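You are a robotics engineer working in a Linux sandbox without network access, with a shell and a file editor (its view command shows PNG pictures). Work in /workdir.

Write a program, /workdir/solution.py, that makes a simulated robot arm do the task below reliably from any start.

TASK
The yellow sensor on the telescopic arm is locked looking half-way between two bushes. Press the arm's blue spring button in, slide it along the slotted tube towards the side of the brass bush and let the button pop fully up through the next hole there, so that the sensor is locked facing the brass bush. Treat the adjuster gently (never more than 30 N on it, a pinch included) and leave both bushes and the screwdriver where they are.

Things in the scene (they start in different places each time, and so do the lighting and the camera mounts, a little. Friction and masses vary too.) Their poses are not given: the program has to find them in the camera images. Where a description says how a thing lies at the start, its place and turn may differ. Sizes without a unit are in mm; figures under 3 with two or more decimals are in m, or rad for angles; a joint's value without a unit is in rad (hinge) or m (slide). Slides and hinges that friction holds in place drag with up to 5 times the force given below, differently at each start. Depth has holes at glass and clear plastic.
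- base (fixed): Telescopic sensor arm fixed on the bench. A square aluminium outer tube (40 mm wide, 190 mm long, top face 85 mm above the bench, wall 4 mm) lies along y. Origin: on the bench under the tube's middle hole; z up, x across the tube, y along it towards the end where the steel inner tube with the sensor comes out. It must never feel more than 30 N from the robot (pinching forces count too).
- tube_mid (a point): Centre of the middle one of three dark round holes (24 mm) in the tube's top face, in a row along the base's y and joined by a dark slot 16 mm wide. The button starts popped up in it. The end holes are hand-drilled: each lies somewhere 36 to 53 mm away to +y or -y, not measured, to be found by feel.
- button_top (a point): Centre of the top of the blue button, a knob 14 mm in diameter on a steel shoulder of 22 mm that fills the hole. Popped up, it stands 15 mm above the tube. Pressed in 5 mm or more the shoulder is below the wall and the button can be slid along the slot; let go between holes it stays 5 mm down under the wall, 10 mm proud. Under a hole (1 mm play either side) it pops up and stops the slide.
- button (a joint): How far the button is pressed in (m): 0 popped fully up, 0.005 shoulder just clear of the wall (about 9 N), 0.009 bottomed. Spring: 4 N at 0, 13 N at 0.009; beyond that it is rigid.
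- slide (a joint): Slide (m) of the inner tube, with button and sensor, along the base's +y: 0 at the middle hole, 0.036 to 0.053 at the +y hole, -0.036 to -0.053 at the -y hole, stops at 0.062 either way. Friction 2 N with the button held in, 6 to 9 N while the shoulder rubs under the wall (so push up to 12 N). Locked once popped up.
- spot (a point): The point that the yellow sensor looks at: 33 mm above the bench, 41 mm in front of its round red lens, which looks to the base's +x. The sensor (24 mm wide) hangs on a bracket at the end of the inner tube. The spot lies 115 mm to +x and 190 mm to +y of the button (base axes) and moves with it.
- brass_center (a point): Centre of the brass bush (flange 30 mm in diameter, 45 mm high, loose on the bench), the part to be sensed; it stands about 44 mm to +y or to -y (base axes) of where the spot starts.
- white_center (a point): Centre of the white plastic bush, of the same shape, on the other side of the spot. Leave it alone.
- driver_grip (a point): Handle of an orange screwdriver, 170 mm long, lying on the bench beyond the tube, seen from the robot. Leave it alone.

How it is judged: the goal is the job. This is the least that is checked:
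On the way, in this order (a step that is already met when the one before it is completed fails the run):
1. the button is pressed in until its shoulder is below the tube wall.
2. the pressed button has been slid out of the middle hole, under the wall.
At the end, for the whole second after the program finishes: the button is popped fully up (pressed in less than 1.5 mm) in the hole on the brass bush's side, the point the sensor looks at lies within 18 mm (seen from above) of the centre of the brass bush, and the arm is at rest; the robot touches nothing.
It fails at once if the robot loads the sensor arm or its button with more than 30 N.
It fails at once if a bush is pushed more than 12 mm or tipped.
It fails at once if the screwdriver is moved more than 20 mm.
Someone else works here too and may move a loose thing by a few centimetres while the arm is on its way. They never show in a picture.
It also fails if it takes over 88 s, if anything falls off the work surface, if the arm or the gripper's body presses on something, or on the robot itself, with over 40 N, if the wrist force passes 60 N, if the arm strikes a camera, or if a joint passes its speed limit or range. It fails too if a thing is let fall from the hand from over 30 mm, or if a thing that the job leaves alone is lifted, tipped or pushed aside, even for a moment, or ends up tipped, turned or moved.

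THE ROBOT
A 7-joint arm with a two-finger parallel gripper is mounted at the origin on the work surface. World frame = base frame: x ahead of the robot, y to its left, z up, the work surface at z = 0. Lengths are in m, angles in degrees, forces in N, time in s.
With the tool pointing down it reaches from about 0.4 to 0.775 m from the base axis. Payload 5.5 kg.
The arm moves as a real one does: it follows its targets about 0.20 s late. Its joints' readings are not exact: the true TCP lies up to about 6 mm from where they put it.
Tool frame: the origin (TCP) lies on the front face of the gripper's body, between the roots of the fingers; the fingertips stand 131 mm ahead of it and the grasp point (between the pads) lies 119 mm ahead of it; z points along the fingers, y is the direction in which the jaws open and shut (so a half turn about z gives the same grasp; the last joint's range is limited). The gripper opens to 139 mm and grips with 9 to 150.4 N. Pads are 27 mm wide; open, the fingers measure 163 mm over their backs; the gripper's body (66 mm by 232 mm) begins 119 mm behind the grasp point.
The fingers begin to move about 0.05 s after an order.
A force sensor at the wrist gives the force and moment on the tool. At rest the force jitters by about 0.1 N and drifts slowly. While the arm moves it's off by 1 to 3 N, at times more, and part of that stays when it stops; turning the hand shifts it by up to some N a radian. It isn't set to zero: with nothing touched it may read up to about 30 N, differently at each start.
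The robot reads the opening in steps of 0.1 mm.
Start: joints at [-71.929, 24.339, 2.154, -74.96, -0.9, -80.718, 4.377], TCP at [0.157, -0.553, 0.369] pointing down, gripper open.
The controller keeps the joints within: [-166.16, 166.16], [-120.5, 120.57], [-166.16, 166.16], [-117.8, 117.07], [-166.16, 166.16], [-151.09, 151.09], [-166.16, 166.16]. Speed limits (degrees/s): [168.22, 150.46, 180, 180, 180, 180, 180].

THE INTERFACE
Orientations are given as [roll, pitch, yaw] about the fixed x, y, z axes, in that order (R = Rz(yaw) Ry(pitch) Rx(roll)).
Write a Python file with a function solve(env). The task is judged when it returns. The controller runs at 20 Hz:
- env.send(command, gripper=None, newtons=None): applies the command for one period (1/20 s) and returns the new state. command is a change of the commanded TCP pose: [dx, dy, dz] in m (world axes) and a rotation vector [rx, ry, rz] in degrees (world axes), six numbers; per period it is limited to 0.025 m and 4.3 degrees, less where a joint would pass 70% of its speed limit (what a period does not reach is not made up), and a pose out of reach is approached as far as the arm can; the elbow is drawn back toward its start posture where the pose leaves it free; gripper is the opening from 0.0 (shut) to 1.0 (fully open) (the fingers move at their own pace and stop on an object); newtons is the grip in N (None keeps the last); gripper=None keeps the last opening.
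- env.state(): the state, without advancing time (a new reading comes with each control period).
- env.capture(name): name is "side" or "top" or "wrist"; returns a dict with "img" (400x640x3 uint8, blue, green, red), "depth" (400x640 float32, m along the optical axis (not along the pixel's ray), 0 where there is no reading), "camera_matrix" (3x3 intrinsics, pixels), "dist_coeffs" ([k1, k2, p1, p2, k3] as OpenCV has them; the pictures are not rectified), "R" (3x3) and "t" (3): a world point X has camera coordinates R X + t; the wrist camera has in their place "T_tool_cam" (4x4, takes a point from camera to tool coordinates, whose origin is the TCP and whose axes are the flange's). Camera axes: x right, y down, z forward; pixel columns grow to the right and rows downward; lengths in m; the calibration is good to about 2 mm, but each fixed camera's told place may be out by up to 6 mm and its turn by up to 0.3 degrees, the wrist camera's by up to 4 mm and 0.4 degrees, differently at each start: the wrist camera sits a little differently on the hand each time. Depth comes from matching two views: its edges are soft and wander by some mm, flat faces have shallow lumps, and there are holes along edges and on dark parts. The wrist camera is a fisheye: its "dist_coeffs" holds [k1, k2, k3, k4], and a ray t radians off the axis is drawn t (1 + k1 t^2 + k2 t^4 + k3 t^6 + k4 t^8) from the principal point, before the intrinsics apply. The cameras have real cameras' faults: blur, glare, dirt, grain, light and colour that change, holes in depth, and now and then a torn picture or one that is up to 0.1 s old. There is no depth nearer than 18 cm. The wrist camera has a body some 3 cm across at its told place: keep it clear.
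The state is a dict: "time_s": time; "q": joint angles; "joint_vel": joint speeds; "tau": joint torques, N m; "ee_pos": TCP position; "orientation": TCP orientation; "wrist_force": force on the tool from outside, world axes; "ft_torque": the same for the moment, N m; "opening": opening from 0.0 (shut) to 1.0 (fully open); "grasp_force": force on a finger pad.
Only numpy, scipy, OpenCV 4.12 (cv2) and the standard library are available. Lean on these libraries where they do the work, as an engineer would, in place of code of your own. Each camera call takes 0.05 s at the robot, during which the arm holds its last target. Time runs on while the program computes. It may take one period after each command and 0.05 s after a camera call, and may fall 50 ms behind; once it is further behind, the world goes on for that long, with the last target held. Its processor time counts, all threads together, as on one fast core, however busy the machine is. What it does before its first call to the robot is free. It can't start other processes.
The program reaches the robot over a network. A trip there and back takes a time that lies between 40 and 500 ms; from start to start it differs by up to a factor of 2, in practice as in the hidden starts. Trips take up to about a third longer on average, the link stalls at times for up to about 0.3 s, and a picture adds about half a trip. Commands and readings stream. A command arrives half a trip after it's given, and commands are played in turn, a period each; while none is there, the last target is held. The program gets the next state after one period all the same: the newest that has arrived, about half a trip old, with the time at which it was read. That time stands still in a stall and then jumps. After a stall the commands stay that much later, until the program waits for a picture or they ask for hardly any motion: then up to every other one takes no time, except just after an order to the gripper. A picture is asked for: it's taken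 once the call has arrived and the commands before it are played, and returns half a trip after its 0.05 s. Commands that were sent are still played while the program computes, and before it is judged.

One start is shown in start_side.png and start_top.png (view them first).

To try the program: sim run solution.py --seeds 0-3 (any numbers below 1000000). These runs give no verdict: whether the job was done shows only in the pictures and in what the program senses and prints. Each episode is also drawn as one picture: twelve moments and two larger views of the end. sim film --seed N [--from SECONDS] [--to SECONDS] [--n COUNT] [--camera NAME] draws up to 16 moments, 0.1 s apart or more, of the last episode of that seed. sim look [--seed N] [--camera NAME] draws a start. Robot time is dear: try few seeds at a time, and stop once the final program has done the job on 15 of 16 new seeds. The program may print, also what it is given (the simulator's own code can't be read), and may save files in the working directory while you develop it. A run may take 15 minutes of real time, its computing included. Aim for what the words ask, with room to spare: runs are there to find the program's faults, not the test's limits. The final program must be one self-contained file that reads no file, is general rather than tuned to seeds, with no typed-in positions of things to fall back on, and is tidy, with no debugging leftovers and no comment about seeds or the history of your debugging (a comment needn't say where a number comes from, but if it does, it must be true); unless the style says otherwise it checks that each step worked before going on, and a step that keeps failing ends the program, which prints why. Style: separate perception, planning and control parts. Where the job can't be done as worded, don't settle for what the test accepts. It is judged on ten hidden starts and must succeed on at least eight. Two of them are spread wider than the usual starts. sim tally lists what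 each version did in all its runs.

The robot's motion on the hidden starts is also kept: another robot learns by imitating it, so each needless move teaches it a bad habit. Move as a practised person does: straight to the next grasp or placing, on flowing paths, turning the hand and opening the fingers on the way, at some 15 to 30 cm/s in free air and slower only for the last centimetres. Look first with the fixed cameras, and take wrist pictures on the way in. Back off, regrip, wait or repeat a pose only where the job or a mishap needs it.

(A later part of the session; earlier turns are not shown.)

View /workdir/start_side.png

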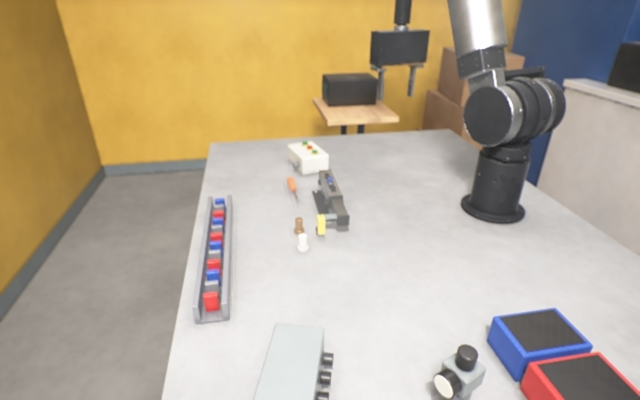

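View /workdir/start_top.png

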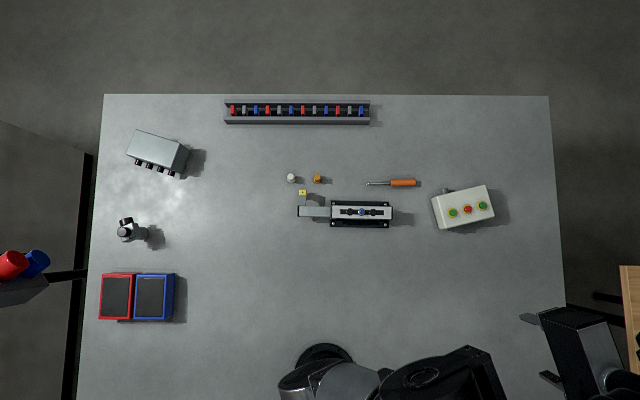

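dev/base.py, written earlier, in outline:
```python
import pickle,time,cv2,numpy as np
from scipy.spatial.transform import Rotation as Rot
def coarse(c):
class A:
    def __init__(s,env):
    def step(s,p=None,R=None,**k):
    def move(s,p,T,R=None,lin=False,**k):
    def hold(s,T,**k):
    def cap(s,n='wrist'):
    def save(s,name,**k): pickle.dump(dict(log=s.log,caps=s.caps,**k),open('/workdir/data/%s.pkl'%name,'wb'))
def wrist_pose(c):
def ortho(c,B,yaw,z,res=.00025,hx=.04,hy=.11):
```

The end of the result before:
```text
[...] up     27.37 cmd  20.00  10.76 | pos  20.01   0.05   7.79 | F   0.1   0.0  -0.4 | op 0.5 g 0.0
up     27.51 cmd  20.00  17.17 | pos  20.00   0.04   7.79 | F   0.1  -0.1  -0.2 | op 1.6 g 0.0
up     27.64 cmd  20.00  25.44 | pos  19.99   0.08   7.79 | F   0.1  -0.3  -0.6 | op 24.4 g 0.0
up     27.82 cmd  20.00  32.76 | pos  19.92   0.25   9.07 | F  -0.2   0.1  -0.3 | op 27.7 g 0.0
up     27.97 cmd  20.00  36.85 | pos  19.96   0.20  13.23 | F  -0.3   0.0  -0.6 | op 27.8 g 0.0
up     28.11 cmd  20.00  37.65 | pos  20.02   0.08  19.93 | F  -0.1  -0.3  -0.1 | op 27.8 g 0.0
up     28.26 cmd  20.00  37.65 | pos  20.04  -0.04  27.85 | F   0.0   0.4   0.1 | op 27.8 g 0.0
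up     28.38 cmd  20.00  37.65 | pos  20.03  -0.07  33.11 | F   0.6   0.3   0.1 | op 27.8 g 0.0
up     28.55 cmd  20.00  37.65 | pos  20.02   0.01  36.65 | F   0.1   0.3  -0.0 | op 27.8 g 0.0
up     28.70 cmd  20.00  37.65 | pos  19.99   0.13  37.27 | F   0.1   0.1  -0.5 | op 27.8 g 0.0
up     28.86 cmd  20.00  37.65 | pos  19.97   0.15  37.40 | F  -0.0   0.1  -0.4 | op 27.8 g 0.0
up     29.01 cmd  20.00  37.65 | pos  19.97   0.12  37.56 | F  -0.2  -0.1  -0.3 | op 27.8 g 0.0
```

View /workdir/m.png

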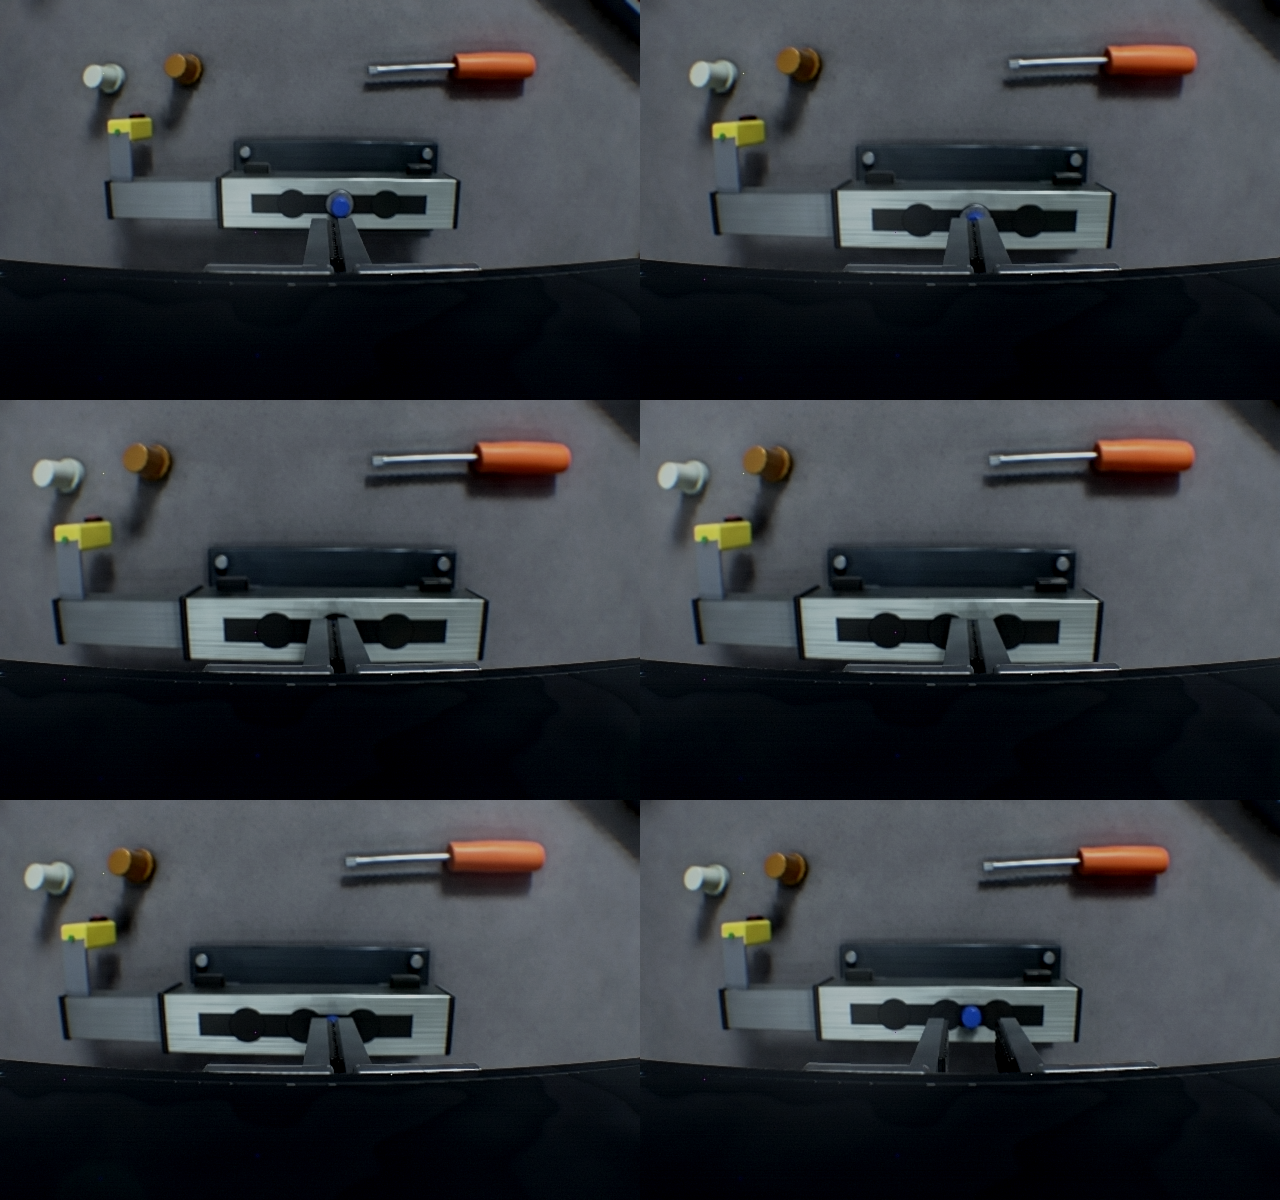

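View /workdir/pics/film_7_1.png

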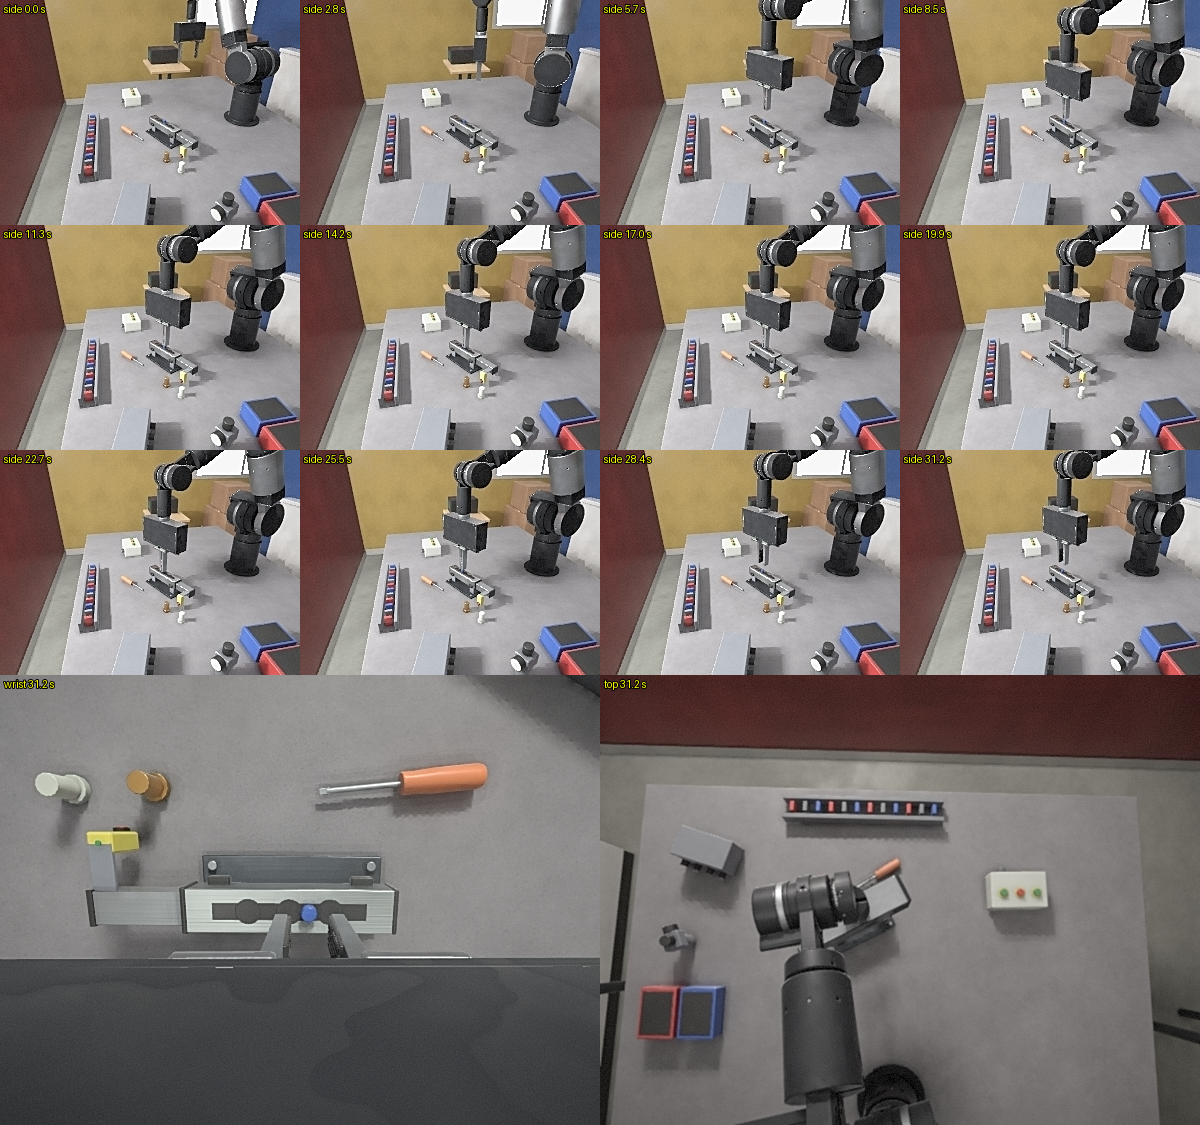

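```bash
cd /workdir; cat > dev/a1.py <<'E'
import sys;sys.path.insert(0,'dev')
from base import *
D=pickle.load(open('data/e1.pkl','rb')); d=D['d'];B=D['B1'];e=np.cross(d,[0,0,1])
for i,(tag,p,st) in enumerate(D['log']):
    if tag in('go','') or i%10: continue
    tip=st['ee_pos']+Rot.from_euler('xyz',st['orientation'],degrees=True).apply([0,0,.131])-B
    print(tag,np.round([(p-B)@d*1e3,tip@d*1e3,tip@e*1e3,tip[2]*1e3],2),np.round(st['orientation'],2),np.round((st['wrist_force']-D['f0'])@np.array([d,e,[0,0,1]]).T,1))
ims=[]
for c in D['caps'][1:]:
    im,P=ortho(c,B,D['yaw'],.085,res=.00025,hx=.03,hy=.23); ims.append(im[:,:1400])
cv2.imwrite('m.png',np.vstack(ims))
c=D['caps'][1]
cv2.imwrite('m2.png',np.hstack([cv2.resize(c['img'][180:290,280:390],None,fx=6,fy=6,interpolation=cv2.INTER_CUBIC),cv2.resize(cv2.applyColorMap(np.clip((c['depth'][180:290,280:390]-.15)/.2*255,0,255).astype(np.uint8),cv2.COLORMAP_JET),None,fx=6,fy=6,interpolation=0)]))
E
python3 dev/a1.py
```

View /workdir/m.png

View /workdir/m2.png

```text
down [ 0.    0.16 -0.14 20.13] [ 1.7999e+02 -4.0000e-02  2.7570e+01] [ 0.1 -0.   0.2]
down [ 0.   -0.05 -0.   19.81] [ 1.7999e+02 -1.0000e-02  2.7590e+01] [-0.2 -0.1  0. ]
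down [ 0.   -0.03  0.36 18.07] [1.800e+02 3.000e-02 2.758e+01] [-0.2  0.3  0. ]
down [ 0.    0.    0.11 16.08] [179.99   0.    27.58] [-0.   0.1  0.3]
down [ 0.    0.02  0.08 14.05] [179.99  -0.    27.58] [ 0.1 -0.   0.2]
down [ 0.    0.02  0.09 12.19] [179.99  -0.    27.58] [-0.2 -0.   0.1]
down [0.000e+00 1.000e-02 8.000e-02 1.008e+01] [179.99  -0.    27.58] [-0.1  0.2  0.1]
down [0.   0.02 0.08 8.05] [179.99  -0.    27.58] [ 0.1  0.1 -0.1]
down [0.   0.01 0.06 6.13] [179.99  -0.    27.58] [ 0.2  0.  -0.2]
down [ 0.    0.07 -0.18  4.32] [ 1.7998e+02 -2.0000e-02  2.7580e+01] [0.  0.1 0.1]
down [ 0.    0.12 -0.32  2.36] [ 1.7998e+02 -4.0000e-02  2.7580e+01] [-0.4  0.4  5.7]
down [ 0.    0.14 -0.34  0.5 ] [ 1.7997e+02 -5.0000e-02  2.7580e+01] [-0.7  0.4  7.1]
hold [ 0.    0.15 -0.36 -1.43] [ 1.7997e+02 -5.0000e-02  2.7580e+01] [-0.9  0.6  8.9]
hold [ 0.    0.16 -0.36 -2.94] [ 1.7997e+02 -5.0000e-02  2.7580e+01] [-1.2  0.5 10.4]
down2 [ 0.    0.14 -0.26 -3.17] [ 1.7997e+02 -6.0000e-02  2.7590e+01] [-0.8 -1.4 10.3]
down2 [ 0.    0.13 -0.24 -3.37] [ 1.7997e+02 -6.0000e-02  2.7590e+01] [-0.4 -1.9 10.6]
hold2 [ 0.    0.14 -0.22 -3.88] [ 1.7996e+02 -6.0000e-02  2.7590e+01] [-0.5 -2.  11. ]
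hold2 [ 0.    0.14 -0.25 -4.15] [ 1.7996e+02 -6.0000e-02  2.7590e+01] [-0.5 -1.4 11.4]
slide [ 0.5   0.14 -0.27 -4.17] [ 1.7996e+02 -7.0000e-02  2.7590e+01] [-0.7 -1.4 11.5]
slide [ 1.5   0.21 -0.3  -4.23] [ 1.7998e+02 -7.0000e-02  2.7610e+01] [-1.8 -0.7 11.5]
slide [ 2.5   0.32 -0.4  -4.45] [-1.7999e+02 -7.0000e-02  2.7670e+01] [-3.5  1.3 12.1]
slide [ 3.5   0.45 -0.42 -4.61] [-1.7995e+02 -6.0000e-02  2.7710e+01] [-5.6  2.2 11.9]
slide [ 6.    1.17 -0.43 -4.66] [-1.7993e+02 -5.0000e-02  2.7720e+01] [-6.2  2.1 11.9]
slide [10.    3.04 -0.41 -4.65] [-1.7992e+02 -5.0000e-02  2.7720e+01] [-6.4  2.2 11.9]
slide [14.    7.21 -0.39 -4.67] [-1.7993e+02 -4.0000e-02  2.7720e+01] [-6.6  2.4 11.7]
slide [18.   11.15 -0.36 -4.67] [-1.7993e+02 -4.0000e-02  2.7720e+01] [-6.4  2.4 12.1]
hold3 [20.   14.81 -0.34 -4.67] [-1.7993e+02 -4.0000e-02  2.7710e+01] [-6.3  2.3 11.6]
hold3 [20.   17.94 -0.29 -4.66] [-1.7993e+02 -4.0000e-02  2.7680e+01] [-6.6  1.9 11.9]
up [20.   18.16 -0.25 -4.65] [-1.7993e+02 -5.0000e-02  2.7660e+01] [-6.5  1.2 12.1]
up [20.   18.13 -0.22 -4.31] [-1.7993e+02 -1.0000e-02  2.7660e+01] [-5.8  0.9 11.6]
up [20.   18.17 -0.14 -3.07] [-1.799e+02  3.000e-02  2.765e+01] [-6.1 -0.5 10.5]
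up [20.   18.11 -0.13 -1.21] [-1.7989e+02  2.0000e-02  2.7650e+01] [-5.4 -0.6  8.6]
up [20.   20.    0.19  2.06] [1.7999e+02 1.0000e-02 2.7570e+01] [-0.3 -0.  -0.3]
up [20.   20.04  0.1   4.38] [179.99  -0.    27.58] [-0.1 -0.3  0. ]
up [20.   20.01  0.09  6.43] [179.99  -0.    27.58] [-0.  -0.1 -0.1]
up [20.   20.02  0.1   7.64] [179.99  -0.    27.58] [-0.1 -0.2 -0.3]
up [2.000e+01 2.004e+01 1.000e-02 7.790e+00] [ 1.7999e+02 -2.0000e-02  2.7580e+01] [ 0.1  0.  -0.4]
up [20.   19.91  0.31  9.87] [1.800e+02 3.000e-02 2.758e+01] [-0.2 -0.1 -0.6]
up [20.   20.09 -0.18 31.23] [ 1.7998e+02 -5.0000e-02  2.7580e+01] [ 0.5 -0.1 -0.1]
up [20.   19.98  0.2  37.4 ] [1.800e+02 2.000e-02 2.758e+01] [-0.   0.1 -0.4]
```

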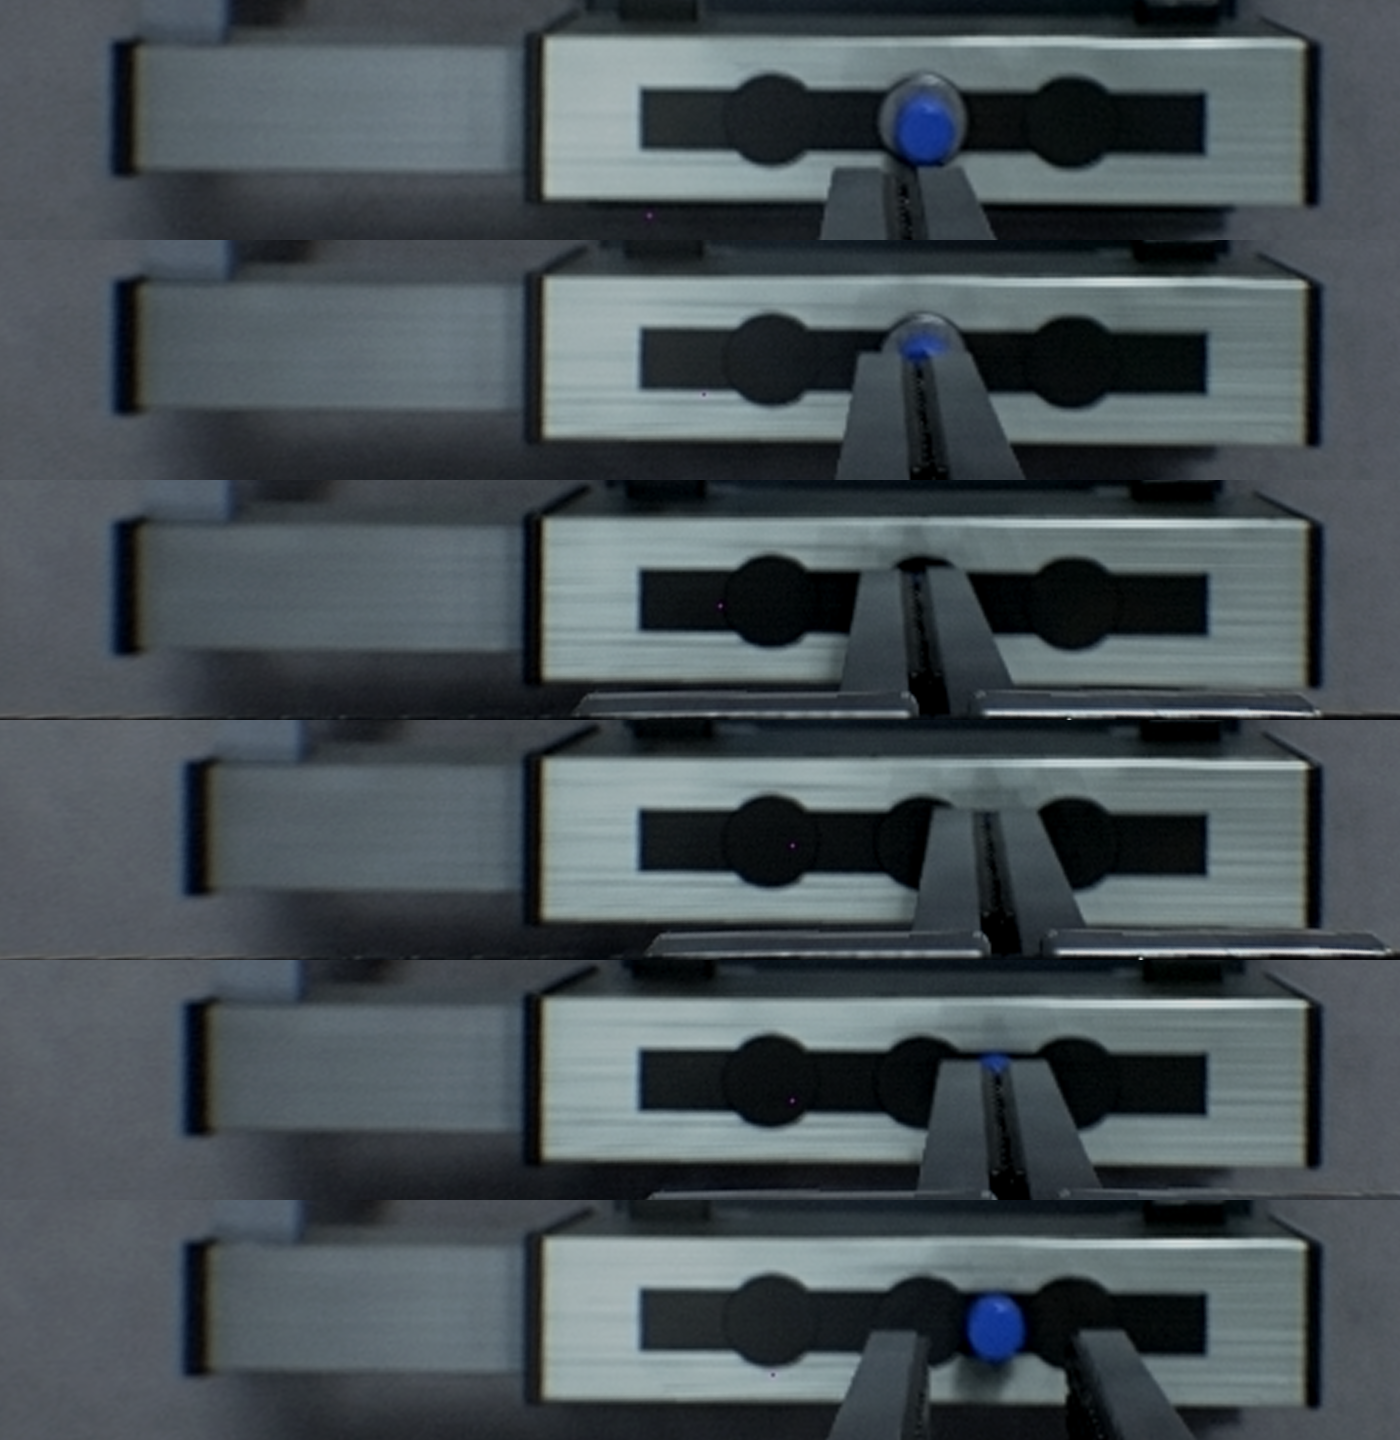

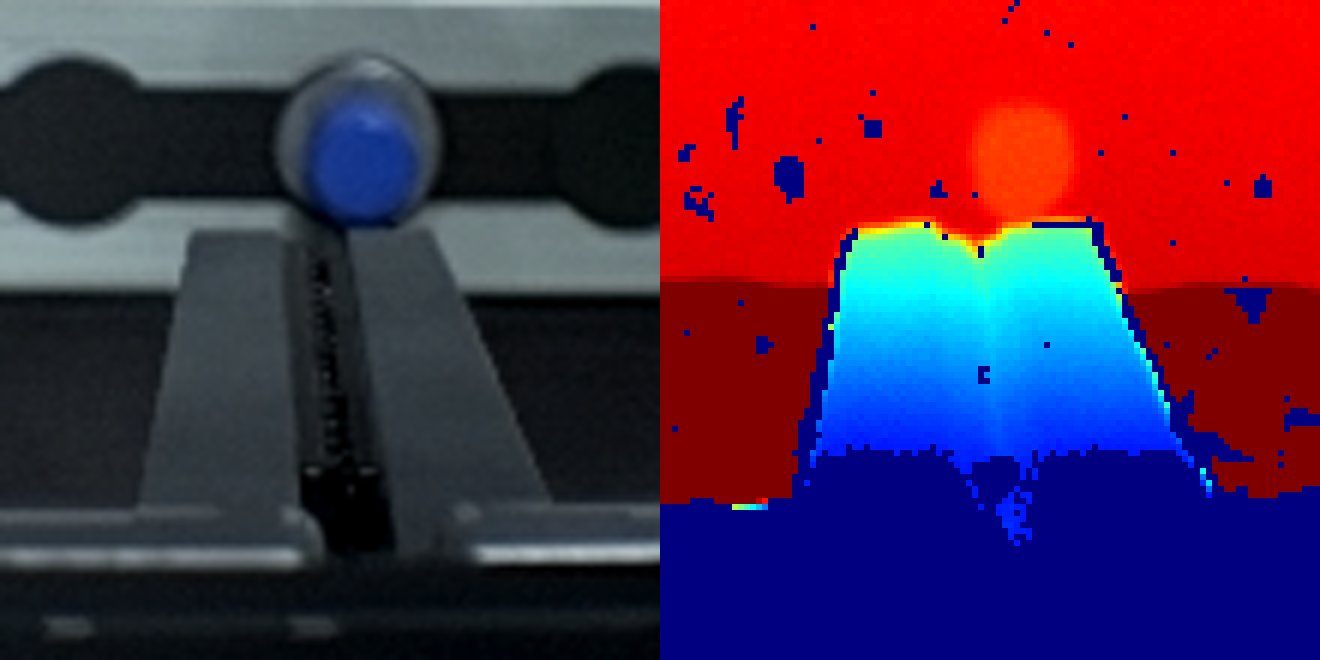

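```bash
cd /workdir; cat > solution.py <<'E'
"""Lock the telescopic sensor arm in the hole on the brass bush's side.

The top camera finds the arm, and the wrist camera measures the button and the
holes.  The shut fingertips press the button in, drag it to the hole and let it
rise.  The force on the way up and a last picture tell whether it has locked.
"""
from dataclasses import dataclass

import cv2
import numpy as np
from scipy.ndimage import gaussian_filter1d, map_coordinates
from scipy.optimize import least_squares
from scipy.spatial.transform import Rotation

# Sizes of the parts (m) and the button's spring (N, N/m).
TUBE_TOP = 0.085
SLOT_HALF_WIDTH = 0.008
SLOT_HALF_LENGTH = 0.070
HOLE_RADIUS = 0.012
HOLE_RANGE = (0.036, 0.053)
KNOB_UP = 0.015
SHOULDER_DEPTH = 0.005
SPRING_PRELOAD = 4.0
SPRING_RATE = 1000.0
SPOT_FROM_BUTTON = np.array([0.115, 0.190])
SPOT_TOLERANCE = 0.018

# The robot.
PERIOD = 0.05
FINGER_LENGTH = 0.131
UP = np.array([0.0, 0.0, 1.0])


class StepFailed(Exception):
    """A step did not work; the message says why."""


# ------------------------------------------------------------------ perception

@dataclass
class TubeFrame:
    """The base's axes, with the origin in the middle hole on the tube's top face."""
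    origin: np.ndarray
    yaw: float

    @property
    def axes(self):
        return Rotation.from_euler("z", self.yaw).as_matrix()

    @property
    def along(self):
        return self.axes[:, 1]

    def to_world(self, points):
        return self.origin + np.asarray(points) @ self.axes.T

    def to_local(self, points):
        return (points - self.origin) @ self.axes


@dataclass
class Survey:
    """What one wrist picture says about the adjuster."""
    frame: TubeFrame
    holes: dict          # side (+1 or -1): slide at that end hole
    slide: float
    knob_height: float   # above the tube; NaN where depth is missing
    brass: object        # (x, y) in the tube's frame, or None if not seen


class View:
    """A picture with the pose of its camera."""

    def __init__(self, shot, tool_position=None, tool_rotation=None):
        self.image, self.depth = shot["img"], shot["depth"]
        self.matrix, self.distortion = shot["camera_matrix"], shot["dist_coeffs"]
        self.fisheye = "T_tool_cam" in shot
        if self.fisheye:
            mount = shot["T_tool_cam"]
            self.rotation = tool_rotation.as_matrix() @ mount[:3, :3]
            self.centre = tool_position + tool_rotation.apply(mount[:3, 3])
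        else:
            self.rotation = shot["R"].T
            self.centre = -self.rotation @ shot["t"]
        colour = cv2.GaussianBlur(self.image.astype(np.float32), (0, 0), 0.8)
        self.blueness = (colour[..., 0] - colour[..., 2]) / (colour.sum(axis=2) + 30)

    def rays(self, rows, columns):
        """World directions through pixels, scaled to unit depth."""
        pixels = np.stack([columns, rows], axis=-1).astype(float).reshape(-1, 1, 2)
        undistort = cv2.fisheye.undistortPoints if self.fisheye else cv2.undistortPoints
        flat = undistort(pixels, self.matrix, self.distortion).reshape(-1, 2)
        return np.c_[flat, np.ones(len(flat))] @ self.rotation.T

    def cloud(self, stride=1):
        """World points (NaN without depth) and their blueness, as images."""
        depth = self.depth[::stride, ::stride]
        rows, columns = np.indices(depth.shape) * stride
        rays = self.rays(rows, columns).reshape(*depth.shape, 3)
        points = self.centre + rays * np.where(depth > 0, depth, np.nan)[..., None]
        return points, self.blueness[::stride, ::stride]

    def sample(self, channel, points):
        """Values of a one-channel image where world points are drawn."""
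        local = ((points - self.centre) @ self.rotation).reshape(-1, 1, 3)
        project = cv2.fisheye.projectPoints if self.fisheye else cv2.projectPoints
        pixels = project(local, np.zeros(3), np.zeros(3), self.matrix, self.distortion)[0]
        values = map_coordinates(channel, pixels.reshape(-1, 2).T[::-1], output=float,
                                 order=1, mode="nearest")
        return values.reshape(points.shape[:-1])


def regions(mask, least):
    """Masks of the connected regions with at least so many pixels."""
    count, labels, stats, _ = cv2.connectedComponentsWithStats(mask.astype(np.uint8))
    return [labels == i for i in range(1, count) if stats[i, cv2.CC_STAT_AREA] >= least]


def plane_grid(xs, ys, z=0.0):
    x, y = np.meshgrid(xs, ys, indexing="ij")
    return np.stack([x, y, np.full_like(x, z)], axis=-1)


def find_knob(view, frame, half_x, half_y, height=KNOB_UP):
    """Centre of the blue knob, in the tube's frame, within a window about its origin."""
    step = 0.0005
    grid = plane_grid(np.arange(-half_x, half_x, step), np.arange(-half_y, half_y, step), height)
    blue = view.sample(view.blueness, frame.to_world(grid))
    blue -= np.median(blue)
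    smooth = cv2.blur(blue, (15, 15))
    peak = np.unravel_index(smooth.argmax(), smooth.shape)
    near = np.linalg.norm(grid - grid[peak], axis=-1) < 0.012
    knob = near & (blue > 0.5 * smooth[peak])
    if smooth[peak] < 0.08 or knob.sum() * step ** 2 < 60e-6:
        raise StepFailed("the blue button is not in the picture")
    return grid[knob].mean(axis=0)


def find_brass(points, blueness, frame):
    """(x, y) of the brass bush in the tube's frame, or None."""
    local = frame.to_local(points)
    height = local[..., 2] + TUBE_TOP
    near = (np.linalg.norm(local[..., :2] - SPOT_FROM_BUTTON, axis=-1) < 0.10) & (local[..., 0] > 0.09)
    bench = near & (height < 0.015)
    if not bench.any():
        return None
    height = height - np.median(height[bench])
    warmth = np.median(blueness[bench]) - blueness
    tops = regions(near & (height > 0.029) & (height < 0.06) & (warmth > 0.1), 5)
    if not tops:
        return None
    return np.median(local[max(tops, key=np.sum)], axis=0)[:2]


def locate_arm(view):
    """The tube's frame and the brass bush, roughly, from a fixed camera."""
    points, blueness = view.cloud()
    low = np.abs(points[..., 2]) < 0.02
    if low.sum() < 1000:
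        raise StepFailed("the bench is not in the depth picture")
    height = points[..., 2] - np.median(points[low, 2])
    raised = (height > 0.06) & (height < 0.12)
    joined = cv2.morphologyEx(raised.astype(np.uint8), cv2.MORPH_CLOSE, np.ones((5, 5)))
    for region in regions(joined, 300):
        outline = points[region & raised][:, :2]
        width, length = sorted(cv2.minAreaRect(outline.astype(np.float32))[1])
        if not (0.26 < length < 0.36 and 0.06 < width < 0.14):
            continue
        middle = outline.mean(axis=0)
        try:
            frame = TubeFrame(np.r_[middle, TUBE_TOP], 0.0)
            button = frame.to_world(find_knob(view, frame, 0.08, 0.08))[:2]
        except StepFailed:
            continue
        straight = outline[np.linalg.norm(outline - button, axis=1) < 0.16]
        along = np.linalg.svd(straight - straight.mean(axis=0), full_matrices=False)[2][0]
        along *= np.sign((middle - button) @ along)
        frame = TubeFrame(np.r_[button, TUBE_TOP], np.arctan2(-along[0], along[1]))
        brass = find_brass(points, blueness, frame)
        if brass is not None:
            return frame, brass
    raise StepFailed("found no sensor arm with a blue button and a brass bush")


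def slot_outline(holes):
    """Points on the rim of the slot and its end holes, with outward normals."""
    points, normals = [], []
    for sign in (1, -1):
        for y in np.arange(-SLOT_HALF_LENGTH + 0.002, SLOT_HALF_LENGTH - 0.0015, 0.001):
            if min(abs(y - centre) for centre in (0.0, *holes)) > HOLE_RADIUS:
                points.append((sign * SLOT_HALF_WIDTH, y))
                normals.append((sign, 0.0))
        for x in np.linspace(-0.006, 0.006, 13):
            points.append((x, sign * SLOT_HALF_LENGTH))
            normals.append((0.0, sign))
    owners = [-1] * len(points)
    angles = np.radians(np.r_[-40:41:4, 140:221:4])
    for index, centre in enumerate(holes):
        rim = np.c_[np.cos(angles), np.sin(angles)]
        points.extend(HOLE_RADIUS * rim + (0.0, centre))
        normals.extend(rim)
        owners.extend([index] * len(rim))
    return np.array(points), np.array(normals), np.array(owners)


def guess_holes(view, frame):
    """Slides of the +y and the -y hole: where the strips beside the slot are darkest."""
    ys = np.arange(-0.075, 0.075, 0.0005)
    grey = view.image[..., 1]

    def strips(*xs):
        grid = plane_grid(np.r_[xs, np.negative(xs)], ys)
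        return view.sample(grey, frame.to_world(grid)).mean(axis=0)

    shade = strips(0.009, 0.010, 0.011) / (strips(0.014, 0.015, 0.016) + 5)
    shade = gaussian_filter1d(shade, 8)
    holes = []
    for side in (1, -1):
        allowed = (side * ys > HOLE_RANGE[0] - 0.004) & (side * ys < HOLE_RANGE[1] + 0.004)
        holes.append(ys[allowed][shade[allowed].argmin()])
    return np.array(holes)


def refine_slot(view, frame, holes, search):
    """Fit the slot's outline to the edges within `search` of it.

    The slot's length sets the scale, and so the height of the tube below the camera.
    Returns the frame, the holes and the least share of any feature's edges that fit.
    """
    points, normals, owners = slot_outline(holes)
    step = 0.0002
    offsets = np.arange(-search, search + step / 2, step)
    lines = points[:, None] + offsets[:, None] * normals[:, None]
    lines = frame.to_world(np.pad(lines, ((0, 0), (0, 0), (0, 1))))
    rise = gaussian_filter1d(view.sample(view.image[..., 1], lines), 3, axis=1, order=1, mode="nearest")
    weight = np.clip(rise - 0.6 * rise.max(axis=1, keepdims=True), 0, None) + 1e-9
    found = weight @ offsets / weight.sum(axis=1)

    x, y = points.T
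    nx, ny = normals.T
    design = np.c_[nx, ny, (x * ny - y * nx) / SLOT_HALF_LENGTH, (x * nx + y * ny) / SLOT_HALF_LENGTH,
                   ny * (owners == 0), ny * (owners == 1), np.ones(len(x))]
    fit = least_squares(lambda p: (design @ p - found) * 1000, np.zeros(7), jac=lambda p: design * 1000,
                        loss="soft_l1", f_scale=0.2, x_scale=0.001)
    shift, turn, growth, moves = fit.x[:2], fit.x[2], fit.x[3], fit.x[4:6]

    origin = frame.to_world(np.r_[shift, 0.0])
    origin = view.centre + (origin - view.centre) / (1 + growth / SLOT_HALF_LENGTH)
    good = np.abs(fit.fun) < 0.5
    ends = (owners < 0) & (nx == 0)
    features = (owners == 0, owners == 1, ends & (y > 0), ends & (y < 0), (owners < 0) & ~ends)
    share = min(good[feature].mean() for feature in features)
    return TubeFrame(origin, frame.yaw + turn / SLOT_HALF_LENGTH), holes + moves, share


def measure_knob_height(points, frame, slide):
    local = frame.to_local(points) - (0.0, slide, 0.0)
    x, y, z = np.abs(local[..., 0]), np.abs(local[..., 1]), local[..., 2]
    level = np.abs(z) < 0.03
    top = level & (np.hypot(x, y) < 0.004)
    face = level & (x > 0.012) & (x < 0.017) & (y < 0.03)
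    if top.sum() < 4 or face.sum() < 20:
        return np.nan
    return np.median(z[top]) - np.median(z[face])


def survey_adjuster(view, frame, centre_on_button):
    """Measure the tube, its holes and the button in a wrist picture, from a rough frame."""
    if centre_on_button:
        frame = TubeFrame(frame.to_world(find_knob(view, frame, 0.03, 0.03) * (1, 1, 0)), frame.yaw)
    holes = guess_holes(view, frame)
    for search in (0.005, 0.003, 0.002):
        frame, holes, share = refine_slot(view, frame, holes, search)
    in_range = (np.abs(holes) > HOLE_RANGE[0] - 0.002) & (np.abs(holes) < HOLE_RANGE[1] + 0.002)
    if share < 0.6 or not in_range.all():
        raise StepFailed("the slot and its holes are not clear in the wrist picture")
    slide = find_knob(view, frame, 0.016, 0.075, KNOB_UP - 0.004)[1]
    points, blueness = view.cloud(stride=2)
    return Survey(frame, {1: holes[0], -1: holes[1]}, slide,
                  measure_knob_height(points, frame, slide), find_brass(points, blueness, frame))


# -------------------------------------------------------------------- planning

VIEW_OFFSET = np.array([-0.02, 0.0, KNOB_UP + 0.06])   # the fingers do not hide the slot from here


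def hand_rotation(frame):
    """Fingers down, with the wrist camera on the side of the bushes."""
    return Rotation.from_euler("xyz", [np.pi, 0.0, frame.yaw])


def view_point(frame, slide):
    return frame.to_world(VIEW_OFFSET + (0.0, slide, 0.0))


def goal_slide(survey, brass):
    return survey.holes[1 if brass[1] > SPOT_FROM_BUTTON[1] else -1]


def progress(length, speed, ramp, end_speed=0.0):
    """Share of a path done after each period: smooth ramps about a steady speed."""
    count = int(np.ceil(max(length / speed + ramp, 2 * ramp) / PERIOD))
    times = (np.arange(count) + 0.5) * PERIOD
    rising = np.sin(np.pi / 2 * np.minimum(times / ramp, 1)) ** 2
    floor = end_speed / speed
    pace = rising * (floor + (1 - floor) * rising[::-1])
    return np.cumsum(pace) / pace.sum()


def swing_path(start, end, speed):
    """A path round the robot's base, which keeps clear of its inner limit of reach."""
    a, b = (np.array([np.hypot(p[0], p[1]), np.arctan2(p[1], p[0]), p[2]]) for p in (start, end))
    length = np.linalg.norm((b - a) * (1, (a[0] + b[0]) / 2, 1))
    shares = progress(length, speed, 0.5)
    radius, bearing, z = (a + shares[:, None] * (b - a)).T
    return np.c_[radius * np.cos(bearing), radius * np.sin(bearing), z], shares


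def curved_path(start, corner, end, speed, ramp, end_speed=0.0):
    """A path that leaves towards `corner` and arrives from it."""
    t = np.linspace(0, 1, 50)[:, None]
    curve = (1 - t) ** 2 * start + 2 * t * (1 - t) * corner + t ** 2 * end
    run = np.r_[0, np.cumsum(np.linalg.norm(np.diff(curve, axis=0), axis=1))]
    shares = progress(run[-1], speed, ramp, end_speed)
    return np.stack([np.interp(shares * run[-1], run, axis) for axis in curve.T], axis=1), shares


# --------------------------------------------------------------------- control

FREE_SPEED = 0.28
NEAR_SPEED = 0.15
TOUCH_SPEED = 0.015
DRAG_SPEED = 0.035
PRESS_DEPTH = 0.0075
FORCE_LIMIT = 22.0
ARM_STIFFNESS = 4000.0   # N/m sideways at the fingertips, on the high side
ATTEMPTS = 4


class Hand:
    """Commands and readings, in terms of the point between the fingertips."""

    def __init__(self, env):
        self.env = env
        self.state = env.state()
        self.target, self.target_rotation = self.tip, self.rotation
        self.force_zero = np.array(self.state["wrist_force"])

    @property
    def rotation(self):
        return Rotation.from_euler("xyz", self.state["orientation"], degrees=True)

    @property
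    def tip(self):
        return self.state["ee_pos"] + self.rotation.apply(FINGER_LENGTH * UP)

    @property
    def force(self):
        return self.state["wrist_force"] - self.force_zero

    @property
    def time(self):
        return self.state["time_s"]

    def step(self, target=None, rotation=None, **gripper):
        target = self.target if target is None else target
        rotation = self.target_rotation if rotation is None else rotation
        finger = FINGER_LENGTH * UP
        shift = target - rotation.apply(finger) - self.target + self.target_rotation.apply(finger)
        turn = (rotation * self.target_rotation.inv()).as_rotvec(degrees=True)
        self.state = self.env.send(np.r_[shift, turn], **gripper)
        self.target, self.target_rotation = target, rotation

    def follow(self, path, rotation=None, **gripper):
        """Play a path, turning the hand and giving any gripper order on the way."""
        first = self.target_rotation
        turn = np.zeros(3) if rotation is None else (rotation * first.inv()).as_rotvec()
        for point, share in zip(*path):
            self.step(point, Rotation.from_rotvec(share * turn) * first, **gripper)
            gripper = {}

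    def look(self, camera, interpret):
        """Interpret a picture, taking another if it is of no use."""
        for _ in range(4):
            shot = self.env.capture(camera)
            self.state = self.env.state()
            try:
                return interpret(View(shot, self.state["ee_pos"], self.rotation))
            except StepFailed as error:
                reason = error
        raise reason


def inspect(hand, frame, centre_on_button=False):
    for _ in range(6):   # the arm catches up with its target
        hand.step()
    return hand.look("wrist", lambda view: survey_adjuster(view, frame, centre_on_button))


def press(hand, survey, knob_depth):
    """Press the button in, from `knob_depth`; return the tip's height at zero depth.

    Readings come late, so the target never leads the last free position by more
    than the travel that the button has to give.
    """
    hand.force_zero = np.array(hand.state["wrist_force"])
    knob = survey.frame.to_world((0.0, survey.slide, KNOB_UP - knob_depth))
    above = knob + 0.008 * UP
    corner = np.r_[above[:2], (above[2] + hand.target[2]) / 2]
    hand.follow(curved_path(hand.target, corner, above, NEAR_SPEED, 0.35, TOUCH_SPEED),
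                hand_rotation(survey.frame))

    travel = PRESS_DEPTH - knob_depth
    first_force = SPRING_PRELOAD + SPRING_RATE * knob_depth
    free_z, free_forces = hand.tip[2], [hand.state["wrist_force"]]
    surface = None
    deadline = hand.time + 10.0
    while hand.time < deadline:
        z, load = hand.tip[2], hand.force[2]
        if np.linalg.norm(hand.force) > FORCE_LIMIT:
            raise StepFailed("the button does not give way")
        if load < 0.65 * first_force or z > knob[2] + 0.010:
            if z < knob[2] - 0.010:
                raise StepFailed("felt no button under the fingertips")
            surface, free_z = None, z
            free_forces.append(hand.state["wrist_force"])
            hand.force_zero = np.median(free_forces[-9:], axis=0)
        elif surface is None:
            surface = np.clip(z + (load - first_force) / SPRING_RATE, z, max(z, free_z))
        floor = (free_z if surface is None else surface) - travel
        if surface is not None and z < floor + 0.001:
            if load < SPRING_PRELOAD + SPRING_RATE * SHOULDER_DEPTH - 1.0:
                raise StepFailed("the button's spring does not push back as it should")
            return surface + knob_depth
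        hand.step(hand.target - UP * np.clip(hand.target[2] - floor, 0.0, TOUCH_SPEED * PERIOD))
    raise StepFailed("the button did not go in")


def check_hold(hand):
    if np.linalg.norm(hand.force) > FORCE_LIMIT:
        raise StepFailed("the slide takes too much force")
    if hand.force[2] < SPRING_PRELOAD:
        raise StepFailed("the fingertips slipped off the button")


def settle(hand, direction):
    """Hold until the last command has been played and the tip stands still."""
    trail = []
    for _ in range(60):
        hand.step()
        check_hold(hand)
        if not trail or hand.time > trail[-1][0]:
            trail.append((hand.time, hand.tip @ direction))
        older = [place for time, place in trail if time <= hand.time - 0.15]
        if len(trail) >= 12 and abs(trail[-1][1] - older[-1]) < 0.00012:
            return


def drag(hand, along, distance):
    """Drag the pressed button `distance` along the tube, making up for the arm's give."""
    direction = along * np.sign(distance)
    goal = hand.tip @ direction + abs(distance)
    start = hand.target
    length = goal - start @ direction
    give = 0.0
    for share in progress(abs(length), DRAG_SPEED, 0.35):
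        give += 0.15 * (max(-hand.force @ direction, 0.0) / ARM_STIFFNESS - give)
        hand.step(start + direction * share * (length + give))
        check_hold(hand)
    for _ in range(4):
        settle(hand, direction)
        short = goal - hand.tip @ direction
        if short < 0.0003:
            return
        start = hand.target
        for share in progress(short, TOUCH_SPEED, 0.1):
            hand.step(start + direction * share * short)
    raise StepFailed("the slide does not follow the fingertips")


def release(hand, along, top_z, retreat):
    """Let the button rise, and leave for `retreat`; return whether it came up with the tips."""
    start = hand.target
    slack = along * ((hand.tip - start) @ along)
    clear = np.r_[(start + slack)[:2], max(top_z + 0.002, start[2] + 0.002)]
    rise = curved_path(start, np.r_[clear[:2], start[2]], clear, TOUCH_SPEED, 0.15, TOUCH_SPEED)[0]
    away = curved_path(clear, np.r_[clear[:2], (clear[2] + retreat[2]) / 2], retreat, NEAR_SPEED, 0.3)[0]
    loads = []
    for point in np.r_[rise, away]:
        hand.step(point)
        if 0.0005 < top_z - hand.tip[2] < 0.003:
            loads.append(hand.force[2])
    return bool(loads) and np.median(loads) > 0.7 * SPRING_PRELOAD


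def adjust(hand):
    frame, brass = hand.look("top", locate_arm)
    hand.follow(swing_path(hand.target, view_point(frame, 0.0), FREE_SPEED), hand_rotation(frame),
                gripper=0.0, newtons=20.0)
    survey = inspect(hand, frame, centre_on_button=True)
    problem = None
    for _ in range(ATTEMPTS):
        brass = brass if survey.brass is None else survey.brass
        goal = goal_slide(survey, brass)
        frame = survey.frame
        knob_depth = SHOULDER_DEPTH if survey.knob_height < KNOB_UP - SHOULDER_DEPTH / 2 else 0.0
        top_z = frame.origin[2] + KNOB_UP
        try:
            top_z = press(hand, survey, knob_depth)
            drag(hand, frame.along, goal - survey.slide)
            problem = "the button did not pop up in the hole"
        except StepFailed as error:
            problem = str(error)
        felt = release(hand, frame.along, top_z, view_point(frame, frame.to_local(hand.tip)[1]))
        survey = inspect(hand, frame)
        print(felt, survey)
        if abs(survey.slide - goal) < 0.002 and felt:
            return
        print(f"Not locked yet: {problem}.")
    raise StepFailed(problem)


def solve(env):
    try:
        adjust(Hand(env))
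    except StepFailed as error:
        print(f"Stopped: {error}.")
E
cat > dev/t1.py <<'E'
import sys;sys.path.insert(0,'.')
from solution import *
import pickle,glob,time
np.set_printoptions(precision=4,suppress=True)
for f in sorted(glob.glob('data/g_*')):
    t=time.time();print(locate_arm(View(pickle.load(open(f,'rb'))['top'])),time.time()-t)
D=pickle.load(open('data/e1.pkl','rb'))
fr,b=locate_arm(View(D['caps'][0]))
for i,c in enumerate(D['caps'][1:]):
    v=View(c,c['st']['ee_pos'],Rotation.from_euler('xyz',c['st']['orientation'],degrees=True))
    t=time.time()
    try: s=survey_adjuster(v,fr,i==0); fr=s.frame; print(s,time.time()-t)
    except StepFailed as e: print(e)
    P,_=v.cloud(); L=fr.to_local(P); m=(abs(L[...,0])<.016)&(abs(L[...,1])<.09)&(abs(L[...,2])<.01); print('depth z',np.median(L[m,2]), refine_slot(v,fr,np.array([s.holes[1],s.holes[-1]]),.002))
E
python3 dev/t1.py
```

```text
(TubeFrame(origin=array([ 0.5956, -0.0881,  0.085 ]), yaw=np.float64(0.29631567257922453)), array([0.1181, 0.2292])) 0.22959232330322266
(TubeFrame(origin=array([ 0.4498, -0.0569,  0.085 ]), yaw=np.float64(-0.5666883358437104)), array([0.1153, 0.2358])) 0.16117382049560547
(TubeFrame(origin=array([0.5318, 0.0253, 0.085 ]), yaw=np.float64(0.19458538510472698)), array([0.1194, 0.2323])) 0.16289806365966797
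(TubeFrame(origin=array([0.5   , 0.1086, 0.085 ]), yaw=np.float64(0.4798917624030447)), array([0.1173, 0.1463])) 0.1682436466217041
(TubeFrame(origin=array([0.5048, 0.0085, 0.085 ]), yaw=np.float64(-0.28533473558122874)), array([0.1103, 0.2301])) 0.187544584274292
(TubeFrame(origin=array([0.5371, 0.0664, 0.085 ]), yaw=np.float64(-0.018867498070393666)), array([0.1177, 0.1434])) 0.18564081192016602
Survey(frame=TubeFrame(origin=array([0.5043, 0.1041, 0.0899]), yaw=np.float64(0.4723266900472431)), holes={1: np.float64(0.03707818098644479), -1: np.float64(-0.03670583463809208)}, slide=np.float64(0.0004281879194631484), knob_height=np.float64(0.01498985693709071), brass=array([0.1155, 0.1443])) 0.04473233222961426
depth z -0.00021772486383439543 (TubeFrame(origin=array([0.5043, 0.1041, 0.0899]), yaw=np.float64(0.4723263834928087)), array([ 0.0371, -0.0367]), np.float64(1.0))
Survey(frame=TubeFrame(origin=array([0.5046, 0.104 , 0.0898]), yaw=np.float64(0.4726968841792318)), holes={1: np.float64(0.03713941873952132), -1: np.float64(-0.03665389939223137)}, slide=np.float64(0.0012406015037594597), knob_height=nan, brass=array([0.1156, 0.1434])) 0.04252028465270996
depth z -6.991582054802213e-05 (TubeFrame(origin=array([0.5046, 0.104 , 0.0898]), yaw=np.float64(0.47269765936568736)), array([ 0.0371, -0.0367]), np.float64(0.9692307692307692))
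Survey(frame=TubeFrame(origin=array([0.5045, 0.1039, 0.0901]), yaw=np.float64(0.47298488848795217)), holes={1: np.float64(0.03717898264829922), -1: np.float64(-0.0366132743006026)}, slide=np.float64(-0.0623476454293629), knob_height=np.float64(0.00031761876260068267), brass=array([0.115, 0.143])) 0.037577152252197266
depth z -8.698140345117511e-05 (TubeFrame(origin=array([0.5045, 0.1039, 0.0901]), yaw=np.float64(0.4729866840577006)), array([ 0.0372, -0.0366]), np.float64(0.9615384615384616))
the blue button is not in the picture
depth z -0.00012622683250063105 (TubeFrame(origin=array([0.5045, 0.1037, 0.0899]), yaw=np.float64(0.47283208906225926)), array([ 0.0372, -0.0365]), np.float64(0.8809523809523809))
the blue button is not in the picture
depth z -2.8186123899959226e-05 (TubeFrame(origin=array([0.5046, 0.1037, 0.09  ]), yaw=np.float64(0.47277765923039144)), array([ 0.0372, -0.0364]), np.float64(0.9285714285714286))
Survey(frame=TubeFrame(origin=array([0.5044, 0.1036, 0.0898]), yaw=np.float64(0.47169418713039746)), holes={1: np.float64(0.037161313632088425), -1: np.float64(-0.03681682147790711)}, slide=np.float64(-0.017287978142076443), knob_height=np.float64(0.010127180287142712), brass=array([0.1155, 0.1428])) 0.038198232650756836
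depth z 0.0002820608749449782 (TubeFrame(origin=array([0.5044, 0.1036, 0.0898]), yaw=np.float64(0.4716847231498617)), array([ 0.0372, -0.0368]), np.float64(0.7857142857142857))
```

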